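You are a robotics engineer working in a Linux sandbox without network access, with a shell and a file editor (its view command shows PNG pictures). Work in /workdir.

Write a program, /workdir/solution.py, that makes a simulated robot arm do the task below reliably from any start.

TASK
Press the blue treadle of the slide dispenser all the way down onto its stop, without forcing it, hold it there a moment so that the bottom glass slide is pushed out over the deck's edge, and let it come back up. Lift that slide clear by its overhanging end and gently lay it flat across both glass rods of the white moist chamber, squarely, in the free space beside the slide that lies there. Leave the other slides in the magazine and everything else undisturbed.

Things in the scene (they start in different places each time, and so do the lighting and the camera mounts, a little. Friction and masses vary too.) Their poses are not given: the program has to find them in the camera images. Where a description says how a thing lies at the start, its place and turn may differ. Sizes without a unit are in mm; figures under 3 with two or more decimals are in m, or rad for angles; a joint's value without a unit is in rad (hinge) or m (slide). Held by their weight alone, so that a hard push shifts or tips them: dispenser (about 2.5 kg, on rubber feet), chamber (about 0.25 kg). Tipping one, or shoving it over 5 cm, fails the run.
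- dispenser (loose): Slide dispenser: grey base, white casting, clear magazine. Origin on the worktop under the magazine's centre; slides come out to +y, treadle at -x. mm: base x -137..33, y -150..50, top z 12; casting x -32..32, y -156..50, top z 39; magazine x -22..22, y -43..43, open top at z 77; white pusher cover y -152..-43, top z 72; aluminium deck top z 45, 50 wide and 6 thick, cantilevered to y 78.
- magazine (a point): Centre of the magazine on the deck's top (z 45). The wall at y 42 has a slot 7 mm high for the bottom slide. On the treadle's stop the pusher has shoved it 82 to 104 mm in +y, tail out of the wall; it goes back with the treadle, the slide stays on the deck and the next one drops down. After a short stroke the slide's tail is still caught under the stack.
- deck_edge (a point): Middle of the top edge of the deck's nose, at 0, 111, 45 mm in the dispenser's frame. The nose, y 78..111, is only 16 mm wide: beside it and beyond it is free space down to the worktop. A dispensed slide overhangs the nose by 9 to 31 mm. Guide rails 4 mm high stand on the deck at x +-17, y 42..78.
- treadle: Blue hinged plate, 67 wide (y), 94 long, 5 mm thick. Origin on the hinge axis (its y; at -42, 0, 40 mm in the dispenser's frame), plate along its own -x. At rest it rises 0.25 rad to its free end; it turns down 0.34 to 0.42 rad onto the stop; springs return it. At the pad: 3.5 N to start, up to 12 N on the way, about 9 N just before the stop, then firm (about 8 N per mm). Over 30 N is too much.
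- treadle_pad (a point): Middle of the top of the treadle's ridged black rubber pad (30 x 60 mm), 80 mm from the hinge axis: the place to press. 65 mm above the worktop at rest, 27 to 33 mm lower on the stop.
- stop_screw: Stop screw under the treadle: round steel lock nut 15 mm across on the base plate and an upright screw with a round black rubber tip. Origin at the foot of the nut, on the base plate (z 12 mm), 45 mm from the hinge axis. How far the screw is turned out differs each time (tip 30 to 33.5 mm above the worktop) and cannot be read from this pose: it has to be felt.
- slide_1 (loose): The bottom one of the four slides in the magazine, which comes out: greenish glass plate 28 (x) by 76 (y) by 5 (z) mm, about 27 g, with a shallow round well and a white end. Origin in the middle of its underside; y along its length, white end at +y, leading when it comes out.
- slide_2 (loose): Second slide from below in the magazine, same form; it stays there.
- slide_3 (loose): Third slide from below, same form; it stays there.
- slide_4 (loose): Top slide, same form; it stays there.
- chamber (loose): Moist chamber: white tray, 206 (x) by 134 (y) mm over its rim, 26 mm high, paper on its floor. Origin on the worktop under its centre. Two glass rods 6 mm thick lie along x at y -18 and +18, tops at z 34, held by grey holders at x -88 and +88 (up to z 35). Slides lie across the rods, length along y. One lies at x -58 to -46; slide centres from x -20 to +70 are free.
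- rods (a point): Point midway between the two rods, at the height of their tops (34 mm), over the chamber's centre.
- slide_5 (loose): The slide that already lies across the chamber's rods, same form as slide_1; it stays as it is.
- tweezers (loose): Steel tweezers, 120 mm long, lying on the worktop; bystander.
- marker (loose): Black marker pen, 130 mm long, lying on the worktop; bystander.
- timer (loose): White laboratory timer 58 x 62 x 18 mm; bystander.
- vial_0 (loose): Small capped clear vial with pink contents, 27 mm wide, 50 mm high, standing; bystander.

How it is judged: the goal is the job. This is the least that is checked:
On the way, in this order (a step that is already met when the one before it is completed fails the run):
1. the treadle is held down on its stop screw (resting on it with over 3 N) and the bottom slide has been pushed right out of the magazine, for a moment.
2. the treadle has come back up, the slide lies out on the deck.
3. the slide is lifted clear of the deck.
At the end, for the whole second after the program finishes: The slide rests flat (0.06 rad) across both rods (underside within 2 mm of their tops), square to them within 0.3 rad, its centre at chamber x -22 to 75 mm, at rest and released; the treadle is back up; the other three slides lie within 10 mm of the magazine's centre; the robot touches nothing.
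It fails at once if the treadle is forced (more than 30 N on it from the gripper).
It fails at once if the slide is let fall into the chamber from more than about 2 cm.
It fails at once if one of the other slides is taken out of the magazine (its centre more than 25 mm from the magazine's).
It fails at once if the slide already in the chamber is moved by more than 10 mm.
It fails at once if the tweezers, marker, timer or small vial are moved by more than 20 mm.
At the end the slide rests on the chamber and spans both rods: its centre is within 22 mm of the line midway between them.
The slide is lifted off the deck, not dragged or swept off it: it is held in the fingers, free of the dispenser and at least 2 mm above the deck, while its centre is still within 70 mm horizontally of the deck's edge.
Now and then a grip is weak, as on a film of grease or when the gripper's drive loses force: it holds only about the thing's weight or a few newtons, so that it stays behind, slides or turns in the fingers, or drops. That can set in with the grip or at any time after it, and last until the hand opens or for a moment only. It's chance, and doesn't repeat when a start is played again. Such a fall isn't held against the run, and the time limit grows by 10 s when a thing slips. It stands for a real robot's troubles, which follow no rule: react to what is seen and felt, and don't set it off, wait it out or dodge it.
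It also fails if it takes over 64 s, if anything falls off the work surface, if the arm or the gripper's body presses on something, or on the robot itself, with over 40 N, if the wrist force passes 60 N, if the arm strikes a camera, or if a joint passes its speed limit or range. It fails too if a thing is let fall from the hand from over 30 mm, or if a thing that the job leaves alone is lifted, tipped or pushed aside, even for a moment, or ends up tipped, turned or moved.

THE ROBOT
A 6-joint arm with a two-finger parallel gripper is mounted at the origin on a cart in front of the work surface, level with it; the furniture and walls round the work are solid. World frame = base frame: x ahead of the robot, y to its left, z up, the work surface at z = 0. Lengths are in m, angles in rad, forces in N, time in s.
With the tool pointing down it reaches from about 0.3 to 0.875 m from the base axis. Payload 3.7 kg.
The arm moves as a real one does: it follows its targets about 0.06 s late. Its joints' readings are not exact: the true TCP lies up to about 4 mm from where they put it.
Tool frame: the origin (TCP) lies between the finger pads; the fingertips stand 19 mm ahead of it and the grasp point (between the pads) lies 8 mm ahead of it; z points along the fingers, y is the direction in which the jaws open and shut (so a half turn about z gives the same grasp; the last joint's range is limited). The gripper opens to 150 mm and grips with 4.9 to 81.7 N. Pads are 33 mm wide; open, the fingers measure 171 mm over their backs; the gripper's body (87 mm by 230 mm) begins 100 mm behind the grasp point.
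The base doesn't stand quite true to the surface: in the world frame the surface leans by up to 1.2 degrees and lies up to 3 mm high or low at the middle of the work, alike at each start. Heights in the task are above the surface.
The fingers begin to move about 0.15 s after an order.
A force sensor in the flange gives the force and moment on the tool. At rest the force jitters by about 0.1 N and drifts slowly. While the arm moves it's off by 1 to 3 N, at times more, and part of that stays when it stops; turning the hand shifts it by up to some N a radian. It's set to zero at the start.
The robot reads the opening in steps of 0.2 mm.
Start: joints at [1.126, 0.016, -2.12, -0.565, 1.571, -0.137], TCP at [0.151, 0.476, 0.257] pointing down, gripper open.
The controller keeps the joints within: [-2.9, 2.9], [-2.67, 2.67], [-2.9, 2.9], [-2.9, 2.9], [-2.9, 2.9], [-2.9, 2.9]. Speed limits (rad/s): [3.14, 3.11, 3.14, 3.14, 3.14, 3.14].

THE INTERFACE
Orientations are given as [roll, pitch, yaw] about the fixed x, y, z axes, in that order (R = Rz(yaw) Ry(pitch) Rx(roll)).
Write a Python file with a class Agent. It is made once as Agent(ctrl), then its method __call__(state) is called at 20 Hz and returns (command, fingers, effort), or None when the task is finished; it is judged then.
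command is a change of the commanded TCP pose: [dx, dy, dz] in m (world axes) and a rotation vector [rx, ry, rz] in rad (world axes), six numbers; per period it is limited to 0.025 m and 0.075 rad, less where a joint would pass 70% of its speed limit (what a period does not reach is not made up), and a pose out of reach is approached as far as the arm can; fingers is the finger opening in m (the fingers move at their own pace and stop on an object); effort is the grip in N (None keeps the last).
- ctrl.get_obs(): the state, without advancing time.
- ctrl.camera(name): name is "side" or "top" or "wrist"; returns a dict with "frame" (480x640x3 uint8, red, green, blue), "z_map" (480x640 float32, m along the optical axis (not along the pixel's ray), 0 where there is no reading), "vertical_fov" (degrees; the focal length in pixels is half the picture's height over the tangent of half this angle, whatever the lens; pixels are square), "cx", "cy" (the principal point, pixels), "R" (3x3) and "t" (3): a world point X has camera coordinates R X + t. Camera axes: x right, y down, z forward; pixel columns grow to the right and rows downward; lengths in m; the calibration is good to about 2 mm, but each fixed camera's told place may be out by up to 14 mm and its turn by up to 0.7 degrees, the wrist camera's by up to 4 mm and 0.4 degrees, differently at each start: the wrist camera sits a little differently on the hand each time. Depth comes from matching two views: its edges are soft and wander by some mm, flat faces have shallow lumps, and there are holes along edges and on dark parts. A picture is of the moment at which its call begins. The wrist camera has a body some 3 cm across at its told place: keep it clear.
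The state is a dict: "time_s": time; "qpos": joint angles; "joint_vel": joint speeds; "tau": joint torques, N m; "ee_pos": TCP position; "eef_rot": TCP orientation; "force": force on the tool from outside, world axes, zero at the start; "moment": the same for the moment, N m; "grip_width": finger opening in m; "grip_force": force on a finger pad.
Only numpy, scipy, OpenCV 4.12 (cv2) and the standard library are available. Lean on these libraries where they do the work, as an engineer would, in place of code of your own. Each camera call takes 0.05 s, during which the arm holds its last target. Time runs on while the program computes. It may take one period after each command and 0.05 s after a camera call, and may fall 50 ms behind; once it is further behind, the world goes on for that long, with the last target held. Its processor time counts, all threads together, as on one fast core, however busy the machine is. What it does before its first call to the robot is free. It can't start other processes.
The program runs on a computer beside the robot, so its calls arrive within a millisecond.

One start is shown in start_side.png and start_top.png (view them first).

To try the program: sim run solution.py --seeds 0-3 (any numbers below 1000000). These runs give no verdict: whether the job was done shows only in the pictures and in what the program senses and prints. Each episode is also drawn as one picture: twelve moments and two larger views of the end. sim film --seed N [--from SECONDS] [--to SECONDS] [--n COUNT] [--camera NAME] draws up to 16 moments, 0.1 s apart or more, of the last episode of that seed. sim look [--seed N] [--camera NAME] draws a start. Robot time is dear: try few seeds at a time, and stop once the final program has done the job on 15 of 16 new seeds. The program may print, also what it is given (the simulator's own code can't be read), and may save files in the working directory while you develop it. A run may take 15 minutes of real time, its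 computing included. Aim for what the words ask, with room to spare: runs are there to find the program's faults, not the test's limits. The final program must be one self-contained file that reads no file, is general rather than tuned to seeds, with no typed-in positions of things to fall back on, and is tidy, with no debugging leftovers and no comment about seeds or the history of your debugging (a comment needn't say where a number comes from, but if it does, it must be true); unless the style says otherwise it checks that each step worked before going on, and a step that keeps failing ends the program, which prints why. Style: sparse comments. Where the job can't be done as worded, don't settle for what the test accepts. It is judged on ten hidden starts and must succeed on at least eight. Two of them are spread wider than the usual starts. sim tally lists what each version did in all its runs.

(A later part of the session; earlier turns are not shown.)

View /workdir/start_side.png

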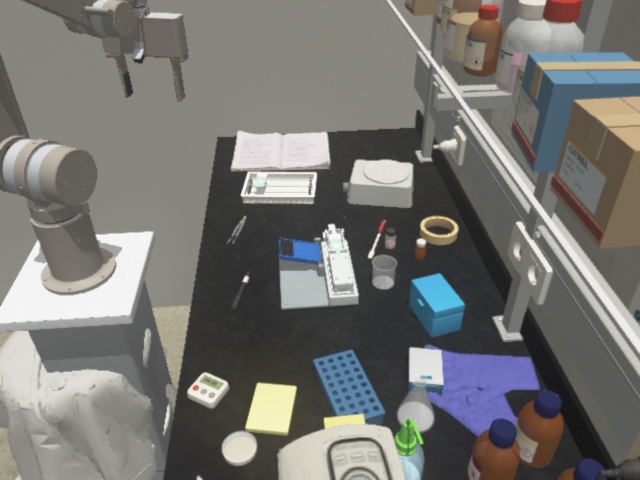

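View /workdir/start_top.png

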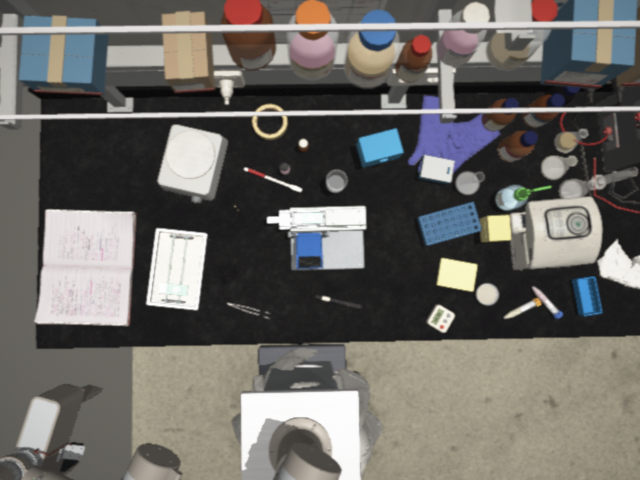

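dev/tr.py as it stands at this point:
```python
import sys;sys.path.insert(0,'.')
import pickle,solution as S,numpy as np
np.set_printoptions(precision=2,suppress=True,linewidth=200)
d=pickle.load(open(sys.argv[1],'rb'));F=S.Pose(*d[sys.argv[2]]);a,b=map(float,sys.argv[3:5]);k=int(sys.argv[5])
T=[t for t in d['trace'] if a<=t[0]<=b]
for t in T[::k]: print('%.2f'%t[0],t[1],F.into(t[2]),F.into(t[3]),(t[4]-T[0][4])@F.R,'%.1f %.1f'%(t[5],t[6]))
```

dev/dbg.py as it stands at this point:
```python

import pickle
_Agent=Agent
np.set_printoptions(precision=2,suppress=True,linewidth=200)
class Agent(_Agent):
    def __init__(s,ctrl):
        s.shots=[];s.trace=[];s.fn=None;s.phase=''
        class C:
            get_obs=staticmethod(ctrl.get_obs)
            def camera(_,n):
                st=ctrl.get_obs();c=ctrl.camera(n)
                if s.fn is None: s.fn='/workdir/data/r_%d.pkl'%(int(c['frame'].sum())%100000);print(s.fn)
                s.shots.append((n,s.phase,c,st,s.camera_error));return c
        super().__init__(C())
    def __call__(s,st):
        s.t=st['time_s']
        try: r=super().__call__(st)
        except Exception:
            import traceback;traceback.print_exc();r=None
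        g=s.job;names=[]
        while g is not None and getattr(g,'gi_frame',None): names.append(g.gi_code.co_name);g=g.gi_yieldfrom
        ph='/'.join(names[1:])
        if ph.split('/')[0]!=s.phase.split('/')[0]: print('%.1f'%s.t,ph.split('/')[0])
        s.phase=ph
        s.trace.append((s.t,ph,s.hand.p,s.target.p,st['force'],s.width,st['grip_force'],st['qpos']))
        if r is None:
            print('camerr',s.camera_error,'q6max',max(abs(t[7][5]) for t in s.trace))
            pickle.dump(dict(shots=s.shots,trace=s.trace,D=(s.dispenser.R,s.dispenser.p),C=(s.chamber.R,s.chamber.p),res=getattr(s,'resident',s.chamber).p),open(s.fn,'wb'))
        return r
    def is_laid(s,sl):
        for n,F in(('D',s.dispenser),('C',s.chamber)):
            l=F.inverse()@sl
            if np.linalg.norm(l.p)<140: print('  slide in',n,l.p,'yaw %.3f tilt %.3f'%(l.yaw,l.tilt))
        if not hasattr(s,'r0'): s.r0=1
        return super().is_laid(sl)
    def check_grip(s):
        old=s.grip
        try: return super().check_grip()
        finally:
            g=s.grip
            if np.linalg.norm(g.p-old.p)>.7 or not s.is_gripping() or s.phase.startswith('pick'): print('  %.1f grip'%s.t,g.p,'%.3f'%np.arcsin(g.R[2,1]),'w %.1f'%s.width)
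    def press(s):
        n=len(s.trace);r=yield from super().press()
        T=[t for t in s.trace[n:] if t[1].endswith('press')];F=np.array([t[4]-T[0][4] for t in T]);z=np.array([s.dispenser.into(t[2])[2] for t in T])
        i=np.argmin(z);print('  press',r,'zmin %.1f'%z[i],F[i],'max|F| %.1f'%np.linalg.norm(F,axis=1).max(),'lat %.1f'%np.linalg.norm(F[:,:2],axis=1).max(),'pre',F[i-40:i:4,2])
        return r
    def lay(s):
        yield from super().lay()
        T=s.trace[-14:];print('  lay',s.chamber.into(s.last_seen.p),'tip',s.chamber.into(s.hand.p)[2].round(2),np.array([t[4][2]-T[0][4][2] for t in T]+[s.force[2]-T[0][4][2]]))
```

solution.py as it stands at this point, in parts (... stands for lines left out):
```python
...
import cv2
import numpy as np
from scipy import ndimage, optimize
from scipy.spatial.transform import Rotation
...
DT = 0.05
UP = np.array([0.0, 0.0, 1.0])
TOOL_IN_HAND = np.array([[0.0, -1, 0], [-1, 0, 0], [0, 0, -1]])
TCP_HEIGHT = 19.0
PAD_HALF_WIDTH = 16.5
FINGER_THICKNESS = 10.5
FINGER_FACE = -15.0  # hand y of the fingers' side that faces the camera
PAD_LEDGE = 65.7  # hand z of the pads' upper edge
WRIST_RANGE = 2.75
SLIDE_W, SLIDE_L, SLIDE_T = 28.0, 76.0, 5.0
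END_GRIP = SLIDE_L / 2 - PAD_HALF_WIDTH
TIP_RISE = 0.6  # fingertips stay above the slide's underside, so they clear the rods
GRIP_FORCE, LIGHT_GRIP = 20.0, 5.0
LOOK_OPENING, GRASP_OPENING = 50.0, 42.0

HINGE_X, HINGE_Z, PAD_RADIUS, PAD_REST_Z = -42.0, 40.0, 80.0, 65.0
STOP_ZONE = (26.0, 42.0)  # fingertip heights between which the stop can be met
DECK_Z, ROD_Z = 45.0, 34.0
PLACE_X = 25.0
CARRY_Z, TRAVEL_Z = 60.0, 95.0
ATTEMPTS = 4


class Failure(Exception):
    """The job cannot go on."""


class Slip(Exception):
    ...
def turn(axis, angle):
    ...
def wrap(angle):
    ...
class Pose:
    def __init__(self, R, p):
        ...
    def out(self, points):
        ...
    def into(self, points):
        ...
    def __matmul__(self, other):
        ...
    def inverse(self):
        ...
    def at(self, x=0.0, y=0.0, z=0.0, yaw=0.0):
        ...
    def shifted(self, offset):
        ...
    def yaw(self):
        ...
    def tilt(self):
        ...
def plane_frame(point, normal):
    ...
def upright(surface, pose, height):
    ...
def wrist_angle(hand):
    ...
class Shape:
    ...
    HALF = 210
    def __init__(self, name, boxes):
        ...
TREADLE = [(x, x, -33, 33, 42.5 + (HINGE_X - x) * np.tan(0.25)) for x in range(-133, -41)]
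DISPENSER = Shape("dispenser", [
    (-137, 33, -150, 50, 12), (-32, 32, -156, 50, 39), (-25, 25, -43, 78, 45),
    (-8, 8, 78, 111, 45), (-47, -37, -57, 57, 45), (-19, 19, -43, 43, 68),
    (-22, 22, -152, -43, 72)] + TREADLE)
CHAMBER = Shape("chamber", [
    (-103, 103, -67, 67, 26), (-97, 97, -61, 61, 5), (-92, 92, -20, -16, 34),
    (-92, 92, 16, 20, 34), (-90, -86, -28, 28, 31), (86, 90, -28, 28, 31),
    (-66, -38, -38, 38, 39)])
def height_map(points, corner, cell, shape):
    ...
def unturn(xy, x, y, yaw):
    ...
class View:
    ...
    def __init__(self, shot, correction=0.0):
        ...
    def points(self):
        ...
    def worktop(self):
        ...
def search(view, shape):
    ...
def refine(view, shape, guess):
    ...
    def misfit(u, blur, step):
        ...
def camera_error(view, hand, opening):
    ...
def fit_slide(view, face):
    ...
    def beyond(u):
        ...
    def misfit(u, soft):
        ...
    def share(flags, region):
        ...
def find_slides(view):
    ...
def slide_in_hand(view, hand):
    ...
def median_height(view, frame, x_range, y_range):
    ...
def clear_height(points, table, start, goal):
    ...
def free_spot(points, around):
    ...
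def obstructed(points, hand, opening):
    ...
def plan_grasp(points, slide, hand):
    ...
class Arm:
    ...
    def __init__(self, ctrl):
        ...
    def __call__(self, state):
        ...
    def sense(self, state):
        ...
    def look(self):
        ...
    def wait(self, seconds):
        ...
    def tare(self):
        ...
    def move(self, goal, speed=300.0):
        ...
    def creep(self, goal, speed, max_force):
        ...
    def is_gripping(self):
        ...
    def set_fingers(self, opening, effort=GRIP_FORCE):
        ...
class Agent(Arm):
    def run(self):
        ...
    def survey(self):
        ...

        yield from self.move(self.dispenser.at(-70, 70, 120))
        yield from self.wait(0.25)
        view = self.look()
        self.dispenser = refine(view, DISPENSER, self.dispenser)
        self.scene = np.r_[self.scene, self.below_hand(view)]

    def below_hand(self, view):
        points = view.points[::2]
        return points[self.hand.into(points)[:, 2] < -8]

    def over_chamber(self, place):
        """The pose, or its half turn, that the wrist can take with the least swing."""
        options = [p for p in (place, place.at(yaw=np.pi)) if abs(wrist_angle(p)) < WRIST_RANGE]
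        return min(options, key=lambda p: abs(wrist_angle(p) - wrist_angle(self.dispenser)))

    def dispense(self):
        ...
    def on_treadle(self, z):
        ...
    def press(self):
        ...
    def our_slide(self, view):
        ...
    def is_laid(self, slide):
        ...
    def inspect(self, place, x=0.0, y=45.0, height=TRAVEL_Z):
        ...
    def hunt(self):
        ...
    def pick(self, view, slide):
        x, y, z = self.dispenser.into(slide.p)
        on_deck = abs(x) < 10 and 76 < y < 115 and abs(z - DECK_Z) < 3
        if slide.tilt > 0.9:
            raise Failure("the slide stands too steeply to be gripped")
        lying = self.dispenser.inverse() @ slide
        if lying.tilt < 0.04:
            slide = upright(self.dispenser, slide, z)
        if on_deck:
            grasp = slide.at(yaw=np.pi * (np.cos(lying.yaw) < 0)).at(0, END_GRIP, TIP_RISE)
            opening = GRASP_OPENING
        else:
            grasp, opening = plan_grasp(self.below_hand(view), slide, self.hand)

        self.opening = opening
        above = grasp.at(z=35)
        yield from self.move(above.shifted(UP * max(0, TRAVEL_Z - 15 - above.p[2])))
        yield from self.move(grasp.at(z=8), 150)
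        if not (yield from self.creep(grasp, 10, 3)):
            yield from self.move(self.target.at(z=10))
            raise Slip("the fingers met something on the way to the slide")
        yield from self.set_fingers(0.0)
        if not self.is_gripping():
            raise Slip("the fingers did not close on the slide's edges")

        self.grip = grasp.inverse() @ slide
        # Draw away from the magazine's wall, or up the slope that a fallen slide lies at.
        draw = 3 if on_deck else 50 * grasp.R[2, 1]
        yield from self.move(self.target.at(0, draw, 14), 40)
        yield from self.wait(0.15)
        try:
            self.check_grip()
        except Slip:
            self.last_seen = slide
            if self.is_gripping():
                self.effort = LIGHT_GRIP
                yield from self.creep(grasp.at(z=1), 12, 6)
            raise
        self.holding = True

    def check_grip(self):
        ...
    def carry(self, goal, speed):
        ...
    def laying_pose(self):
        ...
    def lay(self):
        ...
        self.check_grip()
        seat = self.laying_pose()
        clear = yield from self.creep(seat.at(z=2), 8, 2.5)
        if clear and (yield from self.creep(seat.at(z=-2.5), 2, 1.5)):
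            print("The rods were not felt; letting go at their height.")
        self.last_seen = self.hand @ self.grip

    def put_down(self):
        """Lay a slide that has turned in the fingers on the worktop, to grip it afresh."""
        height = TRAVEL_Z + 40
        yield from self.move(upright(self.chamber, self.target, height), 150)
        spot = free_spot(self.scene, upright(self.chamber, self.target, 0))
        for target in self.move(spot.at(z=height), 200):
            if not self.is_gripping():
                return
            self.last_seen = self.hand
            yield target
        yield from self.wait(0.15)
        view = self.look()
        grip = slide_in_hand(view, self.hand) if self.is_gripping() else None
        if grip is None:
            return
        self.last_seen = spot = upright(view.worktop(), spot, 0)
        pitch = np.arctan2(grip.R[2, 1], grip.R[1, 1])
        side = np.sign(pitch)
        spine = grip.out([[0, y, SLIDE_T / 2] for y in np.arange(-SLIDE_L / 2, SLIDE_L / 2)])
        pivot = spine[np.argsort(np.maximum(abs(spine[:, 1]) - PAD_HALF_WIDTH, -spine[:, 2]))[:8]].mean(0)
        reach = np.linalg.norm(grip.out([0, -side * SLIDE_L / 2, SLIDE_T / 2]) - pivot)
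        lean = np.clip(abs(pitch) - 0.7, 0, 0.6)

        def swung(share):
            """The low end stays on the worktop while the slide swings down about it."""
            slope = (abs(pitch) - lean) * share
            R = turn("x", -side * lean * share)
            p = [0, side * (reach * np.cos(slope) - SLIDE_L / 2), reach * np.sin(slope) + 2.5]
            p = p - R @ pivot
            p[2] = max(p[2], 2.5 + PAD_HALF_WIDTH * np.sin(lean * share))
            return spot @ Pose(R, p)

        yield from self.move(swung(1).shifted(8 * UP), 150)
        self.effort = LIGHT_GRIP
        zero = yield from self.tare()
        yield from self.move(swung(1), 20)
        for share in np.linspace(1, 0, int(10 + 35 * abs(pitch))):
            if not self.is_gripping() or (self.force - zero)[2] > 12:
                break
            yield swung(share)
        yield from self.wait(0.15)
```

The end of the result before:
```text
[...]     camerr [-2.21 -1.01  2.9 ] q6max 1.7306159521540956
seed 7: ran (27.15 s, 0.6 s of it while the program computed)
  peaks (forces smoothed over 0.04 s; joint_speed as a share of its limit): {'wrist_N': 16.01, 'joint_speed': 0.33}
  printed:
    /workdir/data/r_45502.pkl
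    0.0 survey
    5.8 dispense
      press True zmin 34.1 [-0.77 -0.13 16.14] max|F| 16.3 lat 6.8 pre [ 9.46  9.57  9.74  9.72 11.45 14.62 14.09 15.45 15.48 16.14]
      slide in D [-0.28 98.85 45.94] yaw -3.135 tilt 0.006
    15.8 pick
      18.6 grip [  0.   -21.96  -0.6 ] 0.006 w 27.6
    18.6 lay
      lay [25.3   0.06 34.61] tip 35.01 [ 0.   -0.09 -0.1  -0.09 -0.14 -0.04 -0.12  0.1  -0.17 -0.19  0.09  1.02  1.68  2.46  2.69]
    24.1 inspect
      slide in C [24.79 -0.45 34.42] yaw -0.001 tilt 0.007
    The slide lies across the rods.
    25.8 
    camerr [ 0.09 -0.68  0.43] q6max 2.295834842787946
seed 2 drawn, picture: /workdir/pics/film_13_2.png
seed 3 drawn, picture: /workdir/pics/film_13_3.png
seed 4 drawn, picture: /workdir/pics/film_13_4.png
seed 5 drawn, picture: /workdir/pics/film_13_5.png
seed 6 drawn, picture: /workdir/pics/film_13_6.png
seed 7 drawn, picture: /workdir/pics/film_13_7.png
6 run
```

```bash
cd /workdir; cat > dev/fault.py <<'E'

_Dbg=Agent
class Agent(_Dbg):
    done=False;n=0
    def __call__(s,st):
        r=super().__call__(st)
        if r is None: return r
        if not s.done and s.phase.startswith('lay') and WHEN(s): s.done=True;s.n=TICKS;print('  FAULT at',s.t,s.dispenser.into(s.hand.p),s.chamber.into(s.hand.p))
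        if s.n>0:
            s.n-=1;return r[0],WIDTH,r[2]
        return r
E
mk(){ (cat solution.py dev/dbg.py; echo "WHEN=lambda s: $2"; echo "TICKS=$3;WIDTH=$4"; cat dev/fault.py) > dev/$1.py; }
mk f1 "s.dispenser.into(s.hand.p)[1]>185" 4 0.0281
mk f2 "s.chamber.into(s.hand.p)[1]>-5" 4 0.0281
mk f3 "s.dispenser.into(s.hand.p)[1]>128" 4 0.0281
sim run dev/f1.py --seeds 2; sim run dev/f2.py --seeds 3;  sim run dev/f3.py --seeds 4
```

```text
seed 2: stopped at 43.53 s: the program stopped with an error, or used up its computing time (43.53 s, 0.33 s of it while the program computed)
  peaks (forces smoothed over 0.04 s; joint_speed as a share of its limit): {'wrist_N': 15.76, 'joint_speed': 0.33}
  printed:
    Traceback (most recent call last):
      File "/workdir/dev/f1.py", line 798, in __call__
        r=super().__call__(st)
      File "/workdir/dev/f1.py", line 769, in __call__
        pickle.dump(dict(shots=s.shots,trace=s.trace,D=(s.dispenser.R,s.dispenser.p),C=(s.chamber.R,s.chamber.p),res=getattr(s,'resident',s.chamber).p),open(s.fn,'wb'))
        ~~~~~~~~~~~^^^^^^^^^^^^^^^^^^^^^^^^^^^^^^^^^^^^^^^^^^^^^^^^^^^^^^^^^^^^^^^^^^^^^^^^^^^^^^^^^^^^^^^^^^^^^^^^^^^^^^^^^^^^^^^^^^^^^^^^^^^^^^^^^^^^^^^^^^^^^^^^^^^^^
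    OSError: [Errno 27] File too large
    /workdir/data/r_59159.pkl
    0.0 survey
    6.8 dispense
      press True zmin 37.1 [-0.53  0.12 16.18] max|F| 16.2 lat 7.7 pre [ 8.72  9.01  9.12  9.23 11.36 14.64 14.18 15.67 15.64 15.82]
      slide in D [-0.99 87.56 46.11] yaw -3.141 tilt 0.005
    15.8 pick
      18.8 grip [  0.  -21.5  -0.6] 0.000 w 0.4
    Trying again: the slide left the fingers.
    18.8 inspect
      slide in D [-2.5  87.87 46.11] yaw 0.056 tilt 0.007
    20.5 pick
      23.5 grip [  0.   -21.06  -0.62] 0.007 w 27.6
    23.5 lay
      FAULT at 24.975 [-34.8  187.2   59.72] [ 169.71 -227.62   60.71]
      25.1 grip [  0.   -21.52  -0.59] 0.007 w 27.6
      25.4 grip [  0.   -20.98  -0.75] 0.013 w 24.3
    Trying again: the slide left the fingers.
    25.4 inspect
    27.1 pick
      30.4 grip [ -0.  -21.5  -0.6] -0.000 w 0.4
    Trying again: the slide left the fingers.
    30.4 inspect
    32.5 pick
      35.8 grip [  0.   -21.02  -0.63] 0.009 w 27.6
    35.8 lay
      lay [25.09 -0.09 34.59] tip 34.98 [ 0.   -0.07 -0.15  0.18  0.11 -0.15 -0.28 -0.37 -0.27 -0.2  -0.2  -0.1   0.12  1.61  1.83]
    41.8 inspect
      slide in C [24.42 -0.01 34.47] yaw 0.004 tilt 0.004
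    The slide lies across the rods.
    43.5 
    camerr [-1.67  1.73 -1.26] q6max 2.4059991772804805
seed 2 drawn, picture: /workdir/pics/film_14_2.png
1 run
seed 3: ran (36.37 s, 0.67 s of it while the program computed)
  peaks (forces smoothed over 0.04 s; joint_speed as a share of its limit): {'wrist_N': 15.47, 'joint_speed': 0.32}
  printed:
    /workdir/data/r_28055.pkl
    0.0 survey
    6.3 dispense
      press True zmin 36.9 [-1.11  0.29 15.77] max|F| 15.8 lat 6.0 pre [ 9.12  9.11  9.06  9.13 11.68 14.9  14.29 14.88 15.54 15.19]
      slide in D [-0.46 89.24 45.58] yaw -0.005 tilt 0.007
    15.2 pick
      18.1 grip [  0.   -21.03  -0.57] 0.007 w 27.6
    18.1 lay
      19.2 grip [  0.   -19.64  -5.54] 0.140 w 26.9
    Trying again: the slide turned in the fingers.
    19.2 put_down
    24.2 inspect
      slide in D [100.03  55.13   0.14] yaw -0.107 tilt 0.005
    26.3 pick
      29.7 grip [  0.   -21.65  -0.47] 0.007 w 27.6
    29.7 lay
      FAULT at 32.5167 [ 50.26 298.48  60.51] [41.16 -2.53 61.28]
      33.2 grip [  0.   -21.63  -0.51] 0.006 w 3.0
    Trying again: the slide left the fingers.
    33.2 inspect
      slide in C [24.91 -0.07 34.54] yaw 3.118 tilt 0.006
    The slide lies across the rods.
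    34.9 
    camerr [-1.17 -1.18  1.25] q6max 2.277924111947881
seed 3 drawn, picture: /workdir/pics/film_15_3.png
1 run
seed 4: ran (34.53 s, 0.47 s of it while the program computed)
  peaks (forces smoothed over 0.04 s; joint_speed as a share of its limit): {'wrist_N': 15.97, 'joint_speed': 0.32}
  printed:
    /workdir/data/r_84724.pkl
    0.0 survey
    5.9 dispense
      press True zmin 34.7 [-1.07  0.36 16.44] max|F| 16.6 lat 5.7 pre [ 9.4   9.25  9.99  9.56 11.56 15.01 14.81 16.   16.4  16.22]
      slide in D [-0.22 97.47 45.73] yaw 0.007 tilt 0.005
    15.5 pick
      18.4 grip [  0.   -21.35  -0.69] 0.008 w 27.6
    18.4 lay
      FAULT at 19.0083 [  0.11 129.67  59.65] [ -23.98 -235.55   60.72]
    Trying again: the slide left the fingers.
    19.4 put_down
    20.3 inspect
    21.9 pick
      25.3 grip [  0.   -20.89  -0.72] 0.008 w 27.6
    25.3 lay
      lay [25.24 -0.07 34.52] tip 35.08 [ 0.    0.05  0.04  0.24 -0.29 -0.13 -0.32 -0.27 -0.39 -0.23  0.82  1.04  1.63  2.28  2.67]
    31.4 inspect
      slide in C [25.11 -1.23 34.43] yaw 0.003 tilt 0.007
    The slide lies across the rods.
    33.1 
    camerr [-1.03 -2.19 -3.16] q6max 1.9152307746836583
seed 4 drawn, picture: /workdir/pics/film_16_4.png
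1 run
```

```bash
cd /workdir; python3 dev/tr.py data/r_28055.pkl D 17.2 20.2 1 | cut -c1-150; sim film --seed 2 --from 17.9 --to 19.4 --n 16 --camera wrist
```

```text
17.22 pick/set_fingers/wait [ -0.52 110.54  46.21] [ -0.76 110.03  45.66] [0. 0. 0.] 42.1 0.0
17.27 pick/set_fingers/wait [ -0.52 110.51  46.21] [ -0.76 110.03  45.66] [ 0.13 -0.11 -0.44] 38.2 0.0
17.32 pick/set_fingers [ -0.52 110.48  46.22] [ -0.76 110.03  45.66] [ 0.26  0.06 -0.27] 31.0 0.0
17.37 pick/set_fingers [ -0.53 110.47  46.2 ] [ -0.76 110.03  45.66] [-0.16 -0.03 -0.07] 27.6 20.0
17.42 pick/move [ -0.52 110.47  46.21] [ -0.76 110.1   45.99] [0.12 0.03 0.02] 27.6 20.0
17.47 pick/move [ -0.51 110.46  46.21] [ -0.76 110.29  46.88] [-0.18  0.14 -0.03] 27.6 20.0
17.52 pick/move [ -0.52 110.45  46.24] [ -0.76 110.58  48.22] [-0.02  0.18 -0.81] 27.6 20.0
17.57 pick/move [ -0.76 110.46  46.57] [ -0.76 110.93  49.87] [ 0.    0.24 -0.79] 27.6 20.0
17.62 pick/move [ -1.3  110.43  47.36] [ -0.76 111.32  51.71] [-0.08 -0.04 -0.8 ] 27.6 20.0
17.67 pick/move [ -1.54 110.57  48.93] [ -0.75 111.73  53.61] [ 0.17 -1.07 -1.27] 27.6 20.0
17.72 pick/move [ -1.33 110.93  51.15] [ -0.75 112.13  55.45] [ 0.26 -0.22 -0.61] 27.6 20.0
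17.77 pick/move [ -0.96 111.43  53.59] [ -0.75 112.48  57.11] [ 0.65 -0.28 -1.17] 27.6 20.0
17.82 pick/move [ -0.61 111.96  55.92] [ -0.75 112.77  58.44] [ 0.01 -0.03 -0.95] 27.6 20.0
17.87 pick/move [ -0.35 112.48  57.95] [ -0.75 112.96  59.34] [-0.61  0.43 -1.33] 27.6 20.0
17.92 pick/move [ -0.21 112.87  59.53] [ -0.75 113.03  59.66] [-0.04 -0.12 -1.04] 27.6 20.0
17.97 pick/wait [ -0.14 113.2   60.56] [ -0.75 113.03  59.66] [-0.07 -0.7  -0.64] 27.6 20.0
18.02 pick/wait [ -0.12 113.37  60.96] [ -0.75 113.03  59.66] [-0.41 -0.74 -0.87] 27.6 20.0
18.07 pick/wait [ -0.21 113.42  60.91] [ -0.75 113.03  59.66] [-0.38 -0.94 -1.06] 27.6 20.0
18.12 lay/lay/carry [ -0.23 113.4   60.89] [ -0.75 113.03  59.61] [-0.5  -0.73 -1.17] 27.6 20.0
18.22 lay/lay/carry [ -0.22 113.4   60.9 ] [ -0.75 113.03  59.48] [ 0.04 -0.83 -1.19] 27.6 20.0
18.27 lay/lay/carry [ -0.22 113.41  60.9 ] [ -0.75 113.03  59.32] [-0.17 -0.66 -1.1 ] 27.6 20.0
18.32 lay/lay/carry [ -0.26 113.4   60.79] [ -0.75 113.03  59.19] [ 0.15 -0.52 -1.  ] 27.6 20.0
18.37 lay/lay/carry [ -0.38 113.43  60.52] [ -0.75 113.03  59.13] [-0.06 -0.56 -0.95] 27.6 20.0
18.47 lay/lay/carry [ -0.58 113.52  59.99] [ -0.63 113.6   59.13] [-0.08 -0.81 -1.22] 27.6 20.0
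18.52 lay/lay/carry [ -0.6  113.54  59.86] [ -0.29 115.28  59.13] [ 0.06 -1.34 -0.97] 27.6 20.0
18.57 lay/lay/carry [ -0.42 113.95  59.85] [  0.26 117.98  59.14] [ 0.23 -1.16 -0.86] 27.6 20.0
18.62 lay/lay/carry [ -0.03 115.32  59.88] [  1.01 121.64  59.14] [ 0.45 -0.82 -1.04] 27.6 20.0
18.67 lay/lay/carry [  0.53 117.88  59.87] [  1.94 126.19  59.14] [-0.99 -0.42 -0.79] 27.6 20.0
18.77 lay/lay/carry [  1.76 123.23  59.97] [  3.04 131.56  59.14] [-0.66 -1.12 -0.66] 27.6 20.0
18.82 lay/lay/carry [  2.19 126.52  59.81] [  4.29 137.67  59.15] [-0.5  -1.78 -1.08] 27.6 20.0
18.87 lay/lay/carry [  3.11 131.61  59.73] [  5.68 144.45  59.15] [-1.14 -1.14 -0.52] 27.6 20.0
18.92 lay/lay/carry [  4.45 137.81  59.78] [  7.19 151.84  59.15] [-0.05 -1.24 -0.23] 27.8 6.3
19.02 lay/lay/carry [  6.64 147.29  59.98] [  8.81 159.76  59.16] [-0.64 -1.35 -0.6 ] 26.9 20.0
19.07 lay/lay/carry [  7.22 152.14  59.71] [ 10.52 168.14  59.16] [ 0.02 -2.48 -0.94] 26.9 20.0
19.12 lay/lay/carry [  8.6  159.47  59.61] [ 12.32 176.91  59.17] [-1.04 -1.49 -0.86] 26.9 20.0
19.17 put_down/move [ 10.52 167.99  59.73] [ 12.32 176.91  60.01] [ 0.22 -1.49 -1.4 ] 26.9 20.0
19.27 put_down/move [ 13.29 179.38  60.19] [ 12.32 176.91  62.39] [-0.33  0.97  0.02] 26.9 20.0
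19.32 put_down/move [ 12.66 179.31  60.1 ] [ 12.32 176.91  66.09] [ 0.05 -0.67 -1.3 ] 26.9 20.0
19.37 put_down/move [ 11.67 178.6   61.13] [ 12.32 176.91  70.89] [-0.46 -0.63 -1.84] 26.9 20.0
19.42 put_down/move [ 10.8  177.88  63.99] [ 12.33 176.9   76.56] [-0.52 -1.15 -1.91] 26.9 20.0
19.47 put_down/move [ 10.55 177.4   68.8 ] [ 12.33 176.9   82.9 ] [-0.34 -0.33 -2.57] 26.9 20.0
19.52 put_down/move [ 10.95 177.21  75.16] [ 12.33 176.89  89.67] [ 0.03 -0.91 -1.83] 26.9 20.0
19.57 put_down/move [ 11.46 177.15  82.21] [ 12.34 176.89  96.67] [ 0.36  0.46 -0.99] 26.9 20.0
19.62 put_down/move [ 11.8  177.1   89.49] [ 12.34 176.89 103.66] [-0.03 -0.53 -1.18] 26.9 20.0
19.67 put_down/move [ 12.02 177.05  96.82] [ 12.34 176.88 110.44] [ 0.04  0.37 -0.84] 26.9 20.0
19.72 put_down/move [ 12.16 176.97 104.06] [ 12.35 176.88 116.77] [-0.26 -0.17 -1.13] 26.9 20.0
19.77 put_down/move [ 12.33 176.91 111.14] [ 12.35 176.87 122.45] [ 0.3  -1.34 -0.26] 26.9 20.0
19.82 put_down/move [ 12.49 176.84 117.73] [ 12.35 176.87 127.25] [ 0.61 -1.75 -0.35] 26.9 20.0
19.87 put_down/move [ 12.68 176.8  123.71] [ 12.35 176.87 130.95] [ 0.22 -0.19 -0.63] 26.9 20.0
19.92 put_down/move [ 12.85 176.74 128.79] [ 12.35 176.87 133.33] [-1.61 -0.46 -0.34] 26.9 20.0
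19.97 put_down/move [ 13.06 176.69 132.74] [ 12.36 176.87 134.17] [-1.18 -0.08 -0.04] 26.9 20.0
20.02 put_down [ 13.24 176.67 135.25] [ 12.84 176.19 134.17] [-0.53  0.04 -0.29] 26.9 20.0
20.07 put_down [ 13.32 176.66 136.15] [ 14.23 174.26 134.17] [-0.71 -0.04 -0.83] 26.9 20.0
20.12 put_down [ 13.35 176.46 135.97] [ 16.44 171.18 134.16] [-1.07 -0.02 -1.41] 26.9 20.0
20.17 put_down [ 14.09 175.1  135.51] [ 19.38 167.08 134.16] [-1.17  0.51 -1.41] 26.9 20.0
picture: /workdir/pics/part_0_2.png
```

View /workdir/pics/part_0_2.png

```bash
cd /workdir; cp pics/part_0_2.png pics/a.png; sim film --seed 2 --from 29.8 --to 31.3 --n 16 --camera wrist
```

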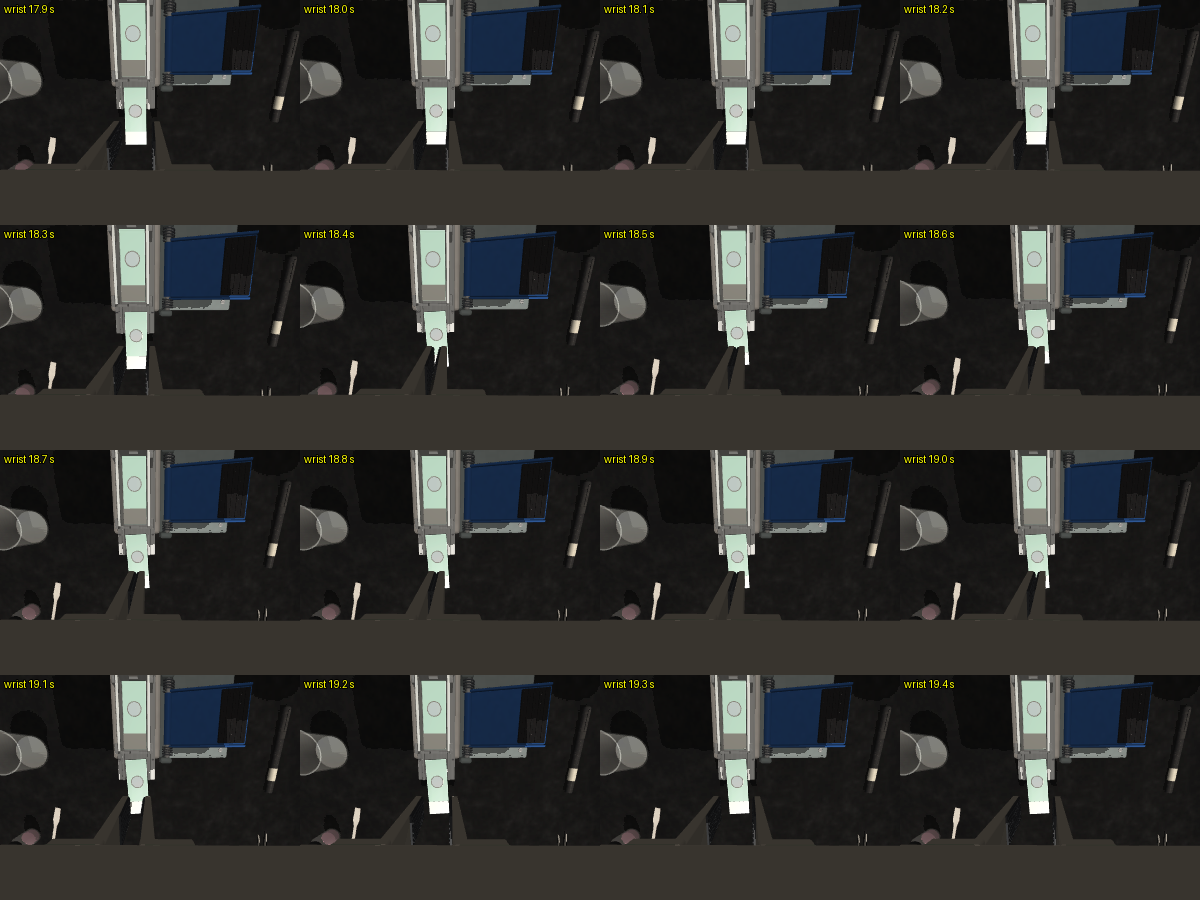

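```text
picture: /workdir/pics/part_1_2.png
```

View /workdir/pics/part_1_2.png

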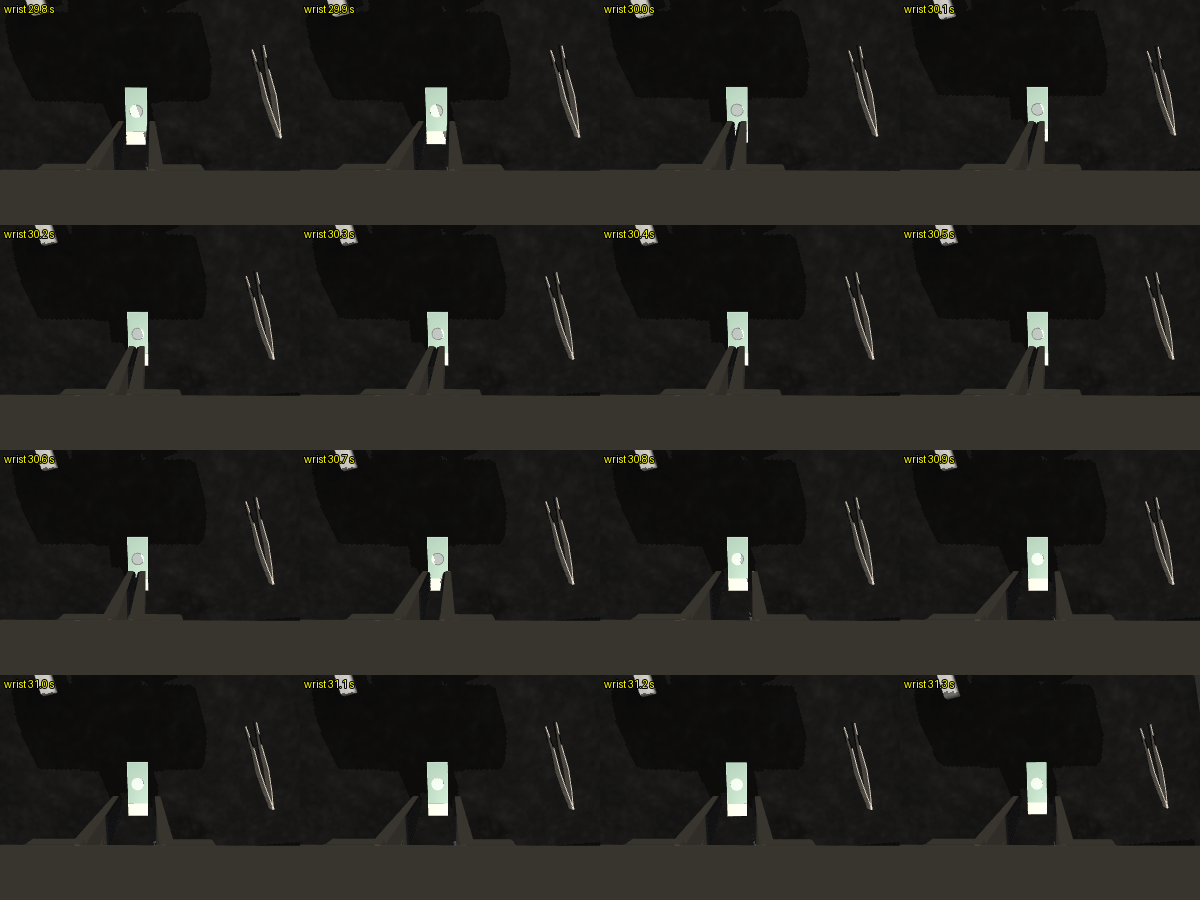

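```bash
cd /workdir; python3 - <<'E'
s=open('solution.py').read()
def rep(a,b):
    global s
    assert s.count(a)==1,a
    s=s.replace(a,b)
def between(a,b,new):
    global s
    i=s.index(a);j=s.index(b,i) if b else len(s)
    s=s[:i]+new+s[j:]
rep("draw = 3 if on_deck else 50 * grasp.R[2, 1]","draw = np.clip(86 - y, 0, 3) if on_deck else 50 * grasp.R[2, 1]")
rep("ATTEMPTS = 4","ATTEMPTS = 5")
rep("""    def below_hand(self, view):
        points = view.points[::2]
        return points[self.hand.into(points)[:, 2] < -8]
""","""    def below_hand(self, view, depth=8.0):
        points = view.points[::2]
        return points[self.hand.into(points)[:, 2] < -depth]
""")
between("        height = TRAVEL_Z + 40","        yield from self.wait(0.15)\n        view = self.look()\n        grip",'''        hang = SLIDE_L * np.sin(self.grip.tilt)
        yield from self.follow(upright(self.chamber, self.target, CARRY_Z + 10 + hang))
        self.scene = np.r_[self.scene, self.below_hand(self.look(), hang + 15)]
        spot = free_spot(self.scene, upright(self.chamber, self.target, 0))
        height = clear_height(self.scene, self.chamber, self.target, spot) + 10 + hang
        yield from self.follow(upright(self.chamber, self.target, height))
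        yield from self.follow(spot.at(z=height))
''')
rep("""    def put_down(self):""","""    def follow(self, goal):
        \"\"\"Move for as long as the slide is in the fingers, noting where it was last.\"\"\"
        for target in self.move(goal, 150):
            if not self.is_gripping():
                return
            self.last_seen = self.hand @ self.grip
            yield target

    def put_down(self):""")
open('solution.py','w').write(s)
s=open('dev/dbg.py').read()
s=s.replace("s.shots.append((n,s.phase,c,st,s.camera_error));return c","s.shots.append((n,s.phase,c,st,s.camera_error,s.t)) if 'carry' not in s.phase else 0;return c")
s=s.replace("shots=s.shots,","shots=s.shots[-12:],")
s=s.replace("if np.linalg.norm(l.p)<140: print('  slide in',n,l.p,'yaw %.3f tilt %.3f'%(l.yaw,l.tilt))","if np.linalg.norm(l.p)<200: print('  slide in',n,l.p,'yaw %.3f tilt %.3f'%(l.yaw,l.tilt))")
s=s.replace("""        if not hasattr(s,'r0'): s.r0=1
""","")
s=s.replace("""    def check_grip(s):""","""    def our_slide(s,v):
        for q in find_slides(v):
            d=np.linalg.norm(q.p-s.resident.p)
            if d<14: print('  resident moved %.1f'%d)
        return super().our_slide(v)
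    def check_grip(s):""")
open('dev/dbg.py','w').write(s)
E
cat > dev/mk.sh <<'E'
mk(){ (cat solution.py dev/dbg.py; echo "WHEN=lambda s: $2"; echo "TICKS=$3;WIDTH=$4"; cat dev/fault.py) > dev/$1.py; }
E
. dev/mk.sh
mk f1 "s.chamber.into(s.hand.p)[1]>-105" 2 0.031
mk f2 "s.chamber.into(s.hand.p)[1]>-75" 2 0.031
mk f3 "s.chamber.into(s.hand.p)[1]>-50" 2 0.031
mk f4 "s.chamber.into(s.hand.p)[1]>-90" 3 0.0281
sim run dev/f1.py --seeds 8; sim run dev/f2.py --seeds 9;  sim run dev/f3.py --seeds 10; sim run dev/f4.py --seeds 11
```

```text
seed 8: ran (32.5 s, 0.8 s of it while the program computed)
  peaks (forces smoothed over 0.04 s; joint_speed as a share of its limit): {'wrist_N': 15.68, 'joint_speed': 0.32}
  printed:
    /workdir/data/r_36254.pkl
    0.0 survey
    5.2 dispense
      press True zmin 36.4 [-0.76  0.38 16.22] max|F| 16.4 lat 7.0 pre [ 9.41  9.11  9.39 10.07 11.82 15.2  14.23 15.55 16.22 16.26]
      slide in D [-0.69 88.4  45.98] yaw -0.009 tilt 0.009
      slide in C [  97.62 -138.29   46.59] yaw -0.038 tilt 0.007
    14.6 pick
      17.6 grip [  0.   -20.27  -0.7 ] 0.008 w 27.6
    17.6 lay
      FAULT at 18.25 [ -9.04 124.33  62.99] [  90.3  -102.12   63.56]
      18.5 grip [  0.   -20.27  -0.72] 0.006 w 30.6
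    Trying again: the slide left the fingers.
    18.5 inspect
      resident moved 1.5
      slide in D [-24.25 129.13  13.12] yaw 0.023 tilt 0.347
      slide in C [ 75.28 -96.92  13.67] yaw -0.006 tilt 0.346
    20.1 pick
      24.1 grip [  0.   -10.53   0.19] 0.000 w 27.8
    24.1 lay
      25.2 grip [  0.   -10.5    0.17] 0.001 w 27.8
      lay [25.1   0.17 34.53] tip 34.32 [ 0.   -0.14 -0.13  0.12  0.1  -0.05 -0.08  0.26 -0.06  0.04 -0.1   0.54  1.3   1.54  2.2 ]
    29.2 inspect
      resident moved 0.6
      slide in C [23.95  0.51 34.48] yaw -0.003 tilt 0.007
    The slide lies across the rods.
    31.0 
    camerr [ 0.22 -0.25  0.43] q6max 1.8954162700364199
seed 8 drawn, picture: /workdir/pics/film_17_8.png
1 run
seed 9: ran (33.22 s, 0.87 s of it while the program computed)
  peaks (forces smoothed over 0.04 s; joint_speed as a share of its limit): {'wrist_N': 16.71, 'joint_speed': 0.29}
  printed:
    /workdir/data/r_58537.pkl
    0.0 survey
    5.9 dispense
      press True zmin 32.3 [-0.86  0.34 17.66] max|F| 17.7 lat 5.8 pre [10.12 10.33 10.91 10.7  13.33 16.46 16.16 16.45 17.36 17.2 ]
      slide in D [ -1.34 104.08  46.08] yaw 0.009 tilt 0.007
      slide in C [  42.55 -136.26   45.19] yaw 0.412 tilt 0.004
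    16.4 pick
      19.4 grip [  0.   -20.8   -0.72] 0.006 w 27.6
    19.4 lay
      FAULT at 20.3417 [ 14.79 170.18  62.74] [ 31.41 -69.11  61.73]
      20.6 grip [  0.   -20.31  -0.71] 0.007 w 30.6
    Trying again: the slide left the fingers.
    20.6 inspect
      resident moved 0.8
      slide in D [ 22.87 191.57  29.28] yaw 2.870 tilt 0.217
      slide in C [ 30.55 -46.31  28.23] yaw -3.010 tilt 0.215
    22.3 pick
      25.8 grip [  0.   -20.86  -0.73] 0.002 w 27.6
    25.8 lay
      lay [25.15 -0.14 34.52] tip 35.22 [0.   0.24 0.26 0.43 0.38 0.39 0.31 0.4  0.67 0.6  0.58 0.3  1.16 1.94 2.3 ]
    30.0 inspect
      resident moved 0.4
      slide in C [24.68 -1.49 34.63] yaw -3.140 tilt 0.004
    The slide lies across the rods.
    31.7 
    camerr [-2.63 -1.41  0.92] q6max 2.0277280597433665
seed 9 drawn, picture: /workdir/pics/film_18_9.png
1 run
seed 10: ran (46.23 s, 1.08 s of it while the program computed)
  peaks (forces smoothed over 0.04 s; joint_speed as a share of its limit): {'wrist_N': 16.24, 'joint_speed': 0.31}
  printed:
    /workdir/data/r_8557.pkl
    0.0 survey
    5.7 dispense
      press True zmin 33.2 [-0.78  0.38 17.39] max|F| 17.4 lat 6.6 pre [ 9.46 10.14 10.13 10.49 11.89 15.55 15.32 16.88 16.78 17.01]
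      slide in D [ -0.27 101.45  45.67] yaw 0.003 tilt 0.005
      slide in C [  27.7  -157.41   45.95] yaw -0.013 tilt 0.004
    15.8 pick
      18.7 grip [  0.   -21.41  -0.67] 0.006 w 27.6
    18.7 lay
      FAULT at 19.9417 [ -3.71 211.2   60.29] [ 26.   -47.61  60.45]
      20.2 grip [  0.   -20.96  -0.67] 0.006 w 30.6
    Trying again: the slide left the fingers.
    20.2 inspect
      resident moved 0.6
      slide in C [ 27.59 -46.26  28.56] yaw -3.120 tilt 0.215
    21.8 pick
      25.3 grip [  0.   -22.01  -0.5 ] 0.002 w 27.6
    25.3 lay
      26.7 grip [  0.   -19.58 -10.65] 0.275 w 26.5
    Trying again: the slide turned in the fingers.
    26.7 put_down
    31.9 inspect
      slide in D [-71.02 122.94   0.49] yaw -3.123 tilt 0.007
      slide in C [ -42.66 -134.85    0.68] yaw -3.139 tilt 0.007
    33.9 pick
      37.5 grip [  0.   -21.47  -0.83] 0.007 w 27.6
    37.5 lay
      lay [25.18  0.01 34.52] tip 35.2 [ 0.   -0.32 -0.15 -0.1  -0.21 -0.02 -0.23 -0.   -0.23 -0.01  0.08  0.43  1.05  1.49  2.27]
    43.0 inspect
      resident moved 0.2
      slide in C [24.98 -0.35 34.51] yaw 3.140 tilt 0.005
    The slide lies across the rods.
    44.7 
    camerr [ 1.57  1.13 -2.17] q6max 2.0687508475070033
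seed 10 drawn, picture: /workdir/pics/film_19_10.png
1 run
seed 11: ran (29.05 s, 0.65 s of it while the program computed)
  peaks (forces smoothed over 0.04 s; joint_speed as a share of its limit): {'wrist_N': 15.72, 'joint_speed': 0.33}
  printed:
    /workdir/data/r_76366.pkl
    0.0 survey
    6.4 dispense
      press True zmin 34.3 [-0.67  0.4  16.44] max|F| 16.5 lat 7.0 pre [ 9.81  9.75 10.1  10.1  12.48 15.92 15.07 15.91 16.36 16.18]
      slide in D [-0.43 96.16 46.26] yaw -3.138 tilt 0.007
    16.2 pick
      19.2 grip [  0.   -20.59  -0.73] 0.008 w 27.6
    19.2 lay
      FAULT at 20.9917 [-91.58 221.61  60.34] [156.87 -87.53  62.06]
      lay [25.27  0.01 34.44] tip 34.96 [ 0.    0.01  0.26  0.17  0.41 -0.15 -0.1   0.02 -0.01  0.05  0.52  0.87  1.78  2.91  3.79]
    25.7 inspect
      resident moved 0.3
      slide in C [24.37  0.14 34.48] yaw -0.001 tilt 0.006
    The slide lies across the rods.
    27.5 
    camerr [-2.33  1.8  -1.68] q6max 2.3766753858217906
seed 11 drawn, picture: /workdir/pics/film_20_11.png
1 run
```

```bash
cd /workdir; . dev/mk.sh
mk f1 "s.chamber.into(s.hand.p)[1]>-24" 2 0.031
mk f2 "s.chamber.into(s.hand.p)[1]>-17" 2 0.031
cat > dev/turned.py <<'E'

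_Dbg=Agent
class Agent(_Dbg):
    first=True
    def pick(s,view,slide):
        if not s.first:
            yield from super().pick(view,slide);return
        s.first=False
        l=s.dispenser.inverse()@slide;sl=s.dispenser.at(*l.p)
        R=turn('x',-TH);g=sl@Pose(R,np.array([0,25,2.5])-R@np.array([0,-8,8]))
        s.opening=42
        yield from s.move(g.shifted(UP*45));yield from s.move(g,50);yield from s.wait(.3);yield from s.set_fingers(0.)
        yield from s.move(g.shifted([0,0,75]),80)
        yield from s.move(upright(s.dispenser,g,125).at(0,50));yield from s.wait(.2)
        s.grip=g.inverse()@sl;print('true',s.grip.p,s.grip.tilt);s.holding=True;s.check_grip()
E
(cat solution.py dev/dbg.py; echo TH=1.0; cat dev/turned.py) > dev/f3.py
sim run dev/f1.py --seeds 12; sim run dev/f2.py --seeds 13; sim run dev/f3.py --seeds 2
```

```text
seed 12: ran (45.55 s, 0.95 s of it while the program computed)
  peaks (forces smoothed over 0.04 s; joint_speed as a share of its limit): {'wrist_N': 15.89, 'joint_speed': 0.29}
  printed:
    /workdir/data/r_29521.pkl
    0.0 survey
    5.3 dispense
      press True zmin 34.7 [-0.64  0.81 15.89] max|F| 16.0 lat 6.1 pre [ 9.05  9.1   9.31  9.26 11.85 14.95 14.47 14.76 15.54 15.65]
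      resident moved 2.0
      slide in D [-0.98 98.89 45.81] yaw -3.138 tilt 0.003
      slide in C [ 137.09 -116.85   46.17] yaw 2.900 tilt 0.002
    15.0 pick
      18.0 grip [  0.   -21.73  -0.54] 0.008 w 27.8
    18.0 lay
      FAULT at 19.325 [-92.59 176.03  63.19] [ 66.97 -19.73  63.32]
      19.6 grip [  0.   -20.69  -8.8 ] 0.016 w 29.7
      19.7 grip [  0.   -20.69  -8.8 ] 0.016 w 20.0
    Trying again: the slide left the fingers.
    19.7 inspect
      resident moved 0.5
      slide in C [42.63 -9.68 34.67] yaw 0.127 tilt 0.007
    21.5 pick
      24.7 grip [  0.   -21.24  -0.53] 0.008 w 27.8
    24.7 lay
      26.1 grip [  0.  -20.3  -6.1] 0.157 w 27.1
    Trying again: the slide turned in the fingers.
    26.1 put_down
    31.3 inspect
      slide in C [ -70.89 -134.98    0.79] yaw -0.002 tilt 0.006
    33.3 pick
      36.9 grip [  0.   -21.74  -0.53] 0.007 w 27.8
    36.9 lay
      lay [25.27 -0.08 34.68] tip 35.01 [ 0.   -0.17 -0.47 -0.46 -0.35 -0.32 -0.32 -0.54 -0.36 -0.64 -0.05  0.4   1.16  2.42  2.78]
    42.4 inspect
      resident moved 0.4
      slide in C [24.96 -0.54 34.46] yaw -3.140 tilt 0.004
    The slide lies across the rods.
    44.1 
    camerr [-0.72 -2.15  2.03] q6max 1.8885203230267407
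seed 12 drawn, picture: /workdir/pics/film_21_12.png
1 run
seed 13: ran (23.92 s, 0.47 s of it while the program computed)
  peaks (forces smoothed over 0.04 s; joint_speed as a share of its limit): {'wrist_N': 15.89, 'joint_speed': 0.31}
  printed:
    /workdir/data/r_39353.pkl
    0.0 survey
    5.8 dispense
      press True zmin 31.9 [-0.46  0.43 16.19] max|F| 16.2 lat 5.8 pre [ 9.19  9.41  9.74  9.98 11.97 15.24 14.73 15.71 15.68 15.68]
      slide in D [ -0.76 103.57  46.33] yaw -3.141 tilt 0.004
      slide in C [  52.83 -155.     45.36] yaw -3.085 tilt 0.003
    16.1 pick
      19.2 grip [  0.   -21.    -0.67] 0.005 w 27.6
    19.2 lay
      FAULT at 20.5583 [-14.23 243.73  62.04] [ 31.61 -15.78  60.87]
      20.8 grip [  0.   -20.48  -0.72] 0.006 w 30.6
    Trying again: the slide left the fingers.
    20.8 inspect
      resident moved 0.4
      slide in C [26.42 -5.83 34.36] yaw -0.003 tilt 0.005
    The slide lies across the rods.
    22.5 
    camerr [-3.22 -1.22  1.2 ] q6max 2.1577017191840384
seed 13 drawn, picture: /workdir/pics/film_22_13.png
1 run
seed 2: ran (44.76 s, 0.56 s of it while the program computed)
  peaks (forces smoothed over 0.04 s; joint_speed as a share of its limit): {'wrist_N': 15.8, 'joint_speed': 0.33}
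  printed:
    /workdir/data/r_59159.pkl
    0.0 survey
    6.8 dispense
      press True zmin 37.1 [-0.5   0.37 16.64] max|F| 16.7 lat 6.9 pre [ 9.17  9.22  9.2   9.81 12.24 15.18 15.21 15.66 15.94 15.93]
      slide in D [-1.06 87.64 46.13] yaw -3.137 tilt 0.004
    15.8 pick
    true [  0.   -19.4  -14.39] 1.0
      23.8 grip [  0.   -18.16 -16.13] 1.009 w 27.8
    Trying again: the slide turned in the fingers.
    23.8 put_down
    30.4 inspect
    32.2 pick
      35.6 grip [  0.   -21.18  -0.64] 0.007 w 27.6
    35.6 lay
      lay [25.27 -0.03 34.6 ] tip 35.06 [ 0.   -0.    0.28 -0.15 -0.07 -0.2   0.11  0.2   0.19  0.12  0.34  0.2   1.37  2.12  2.65]
    41.6 inspect
      resident moved 0.3
      slide in C [24.43 -0.21 34.52] yaw 0.003 tilt 0.009
    The slide lies across the rods.
    43.3 
    camerr [-1.63  1.87 -1.29] q6max 2.4059991772804805
seed 2 drawn, picture: /workdir/pics/film_23_2.png
1 run
```

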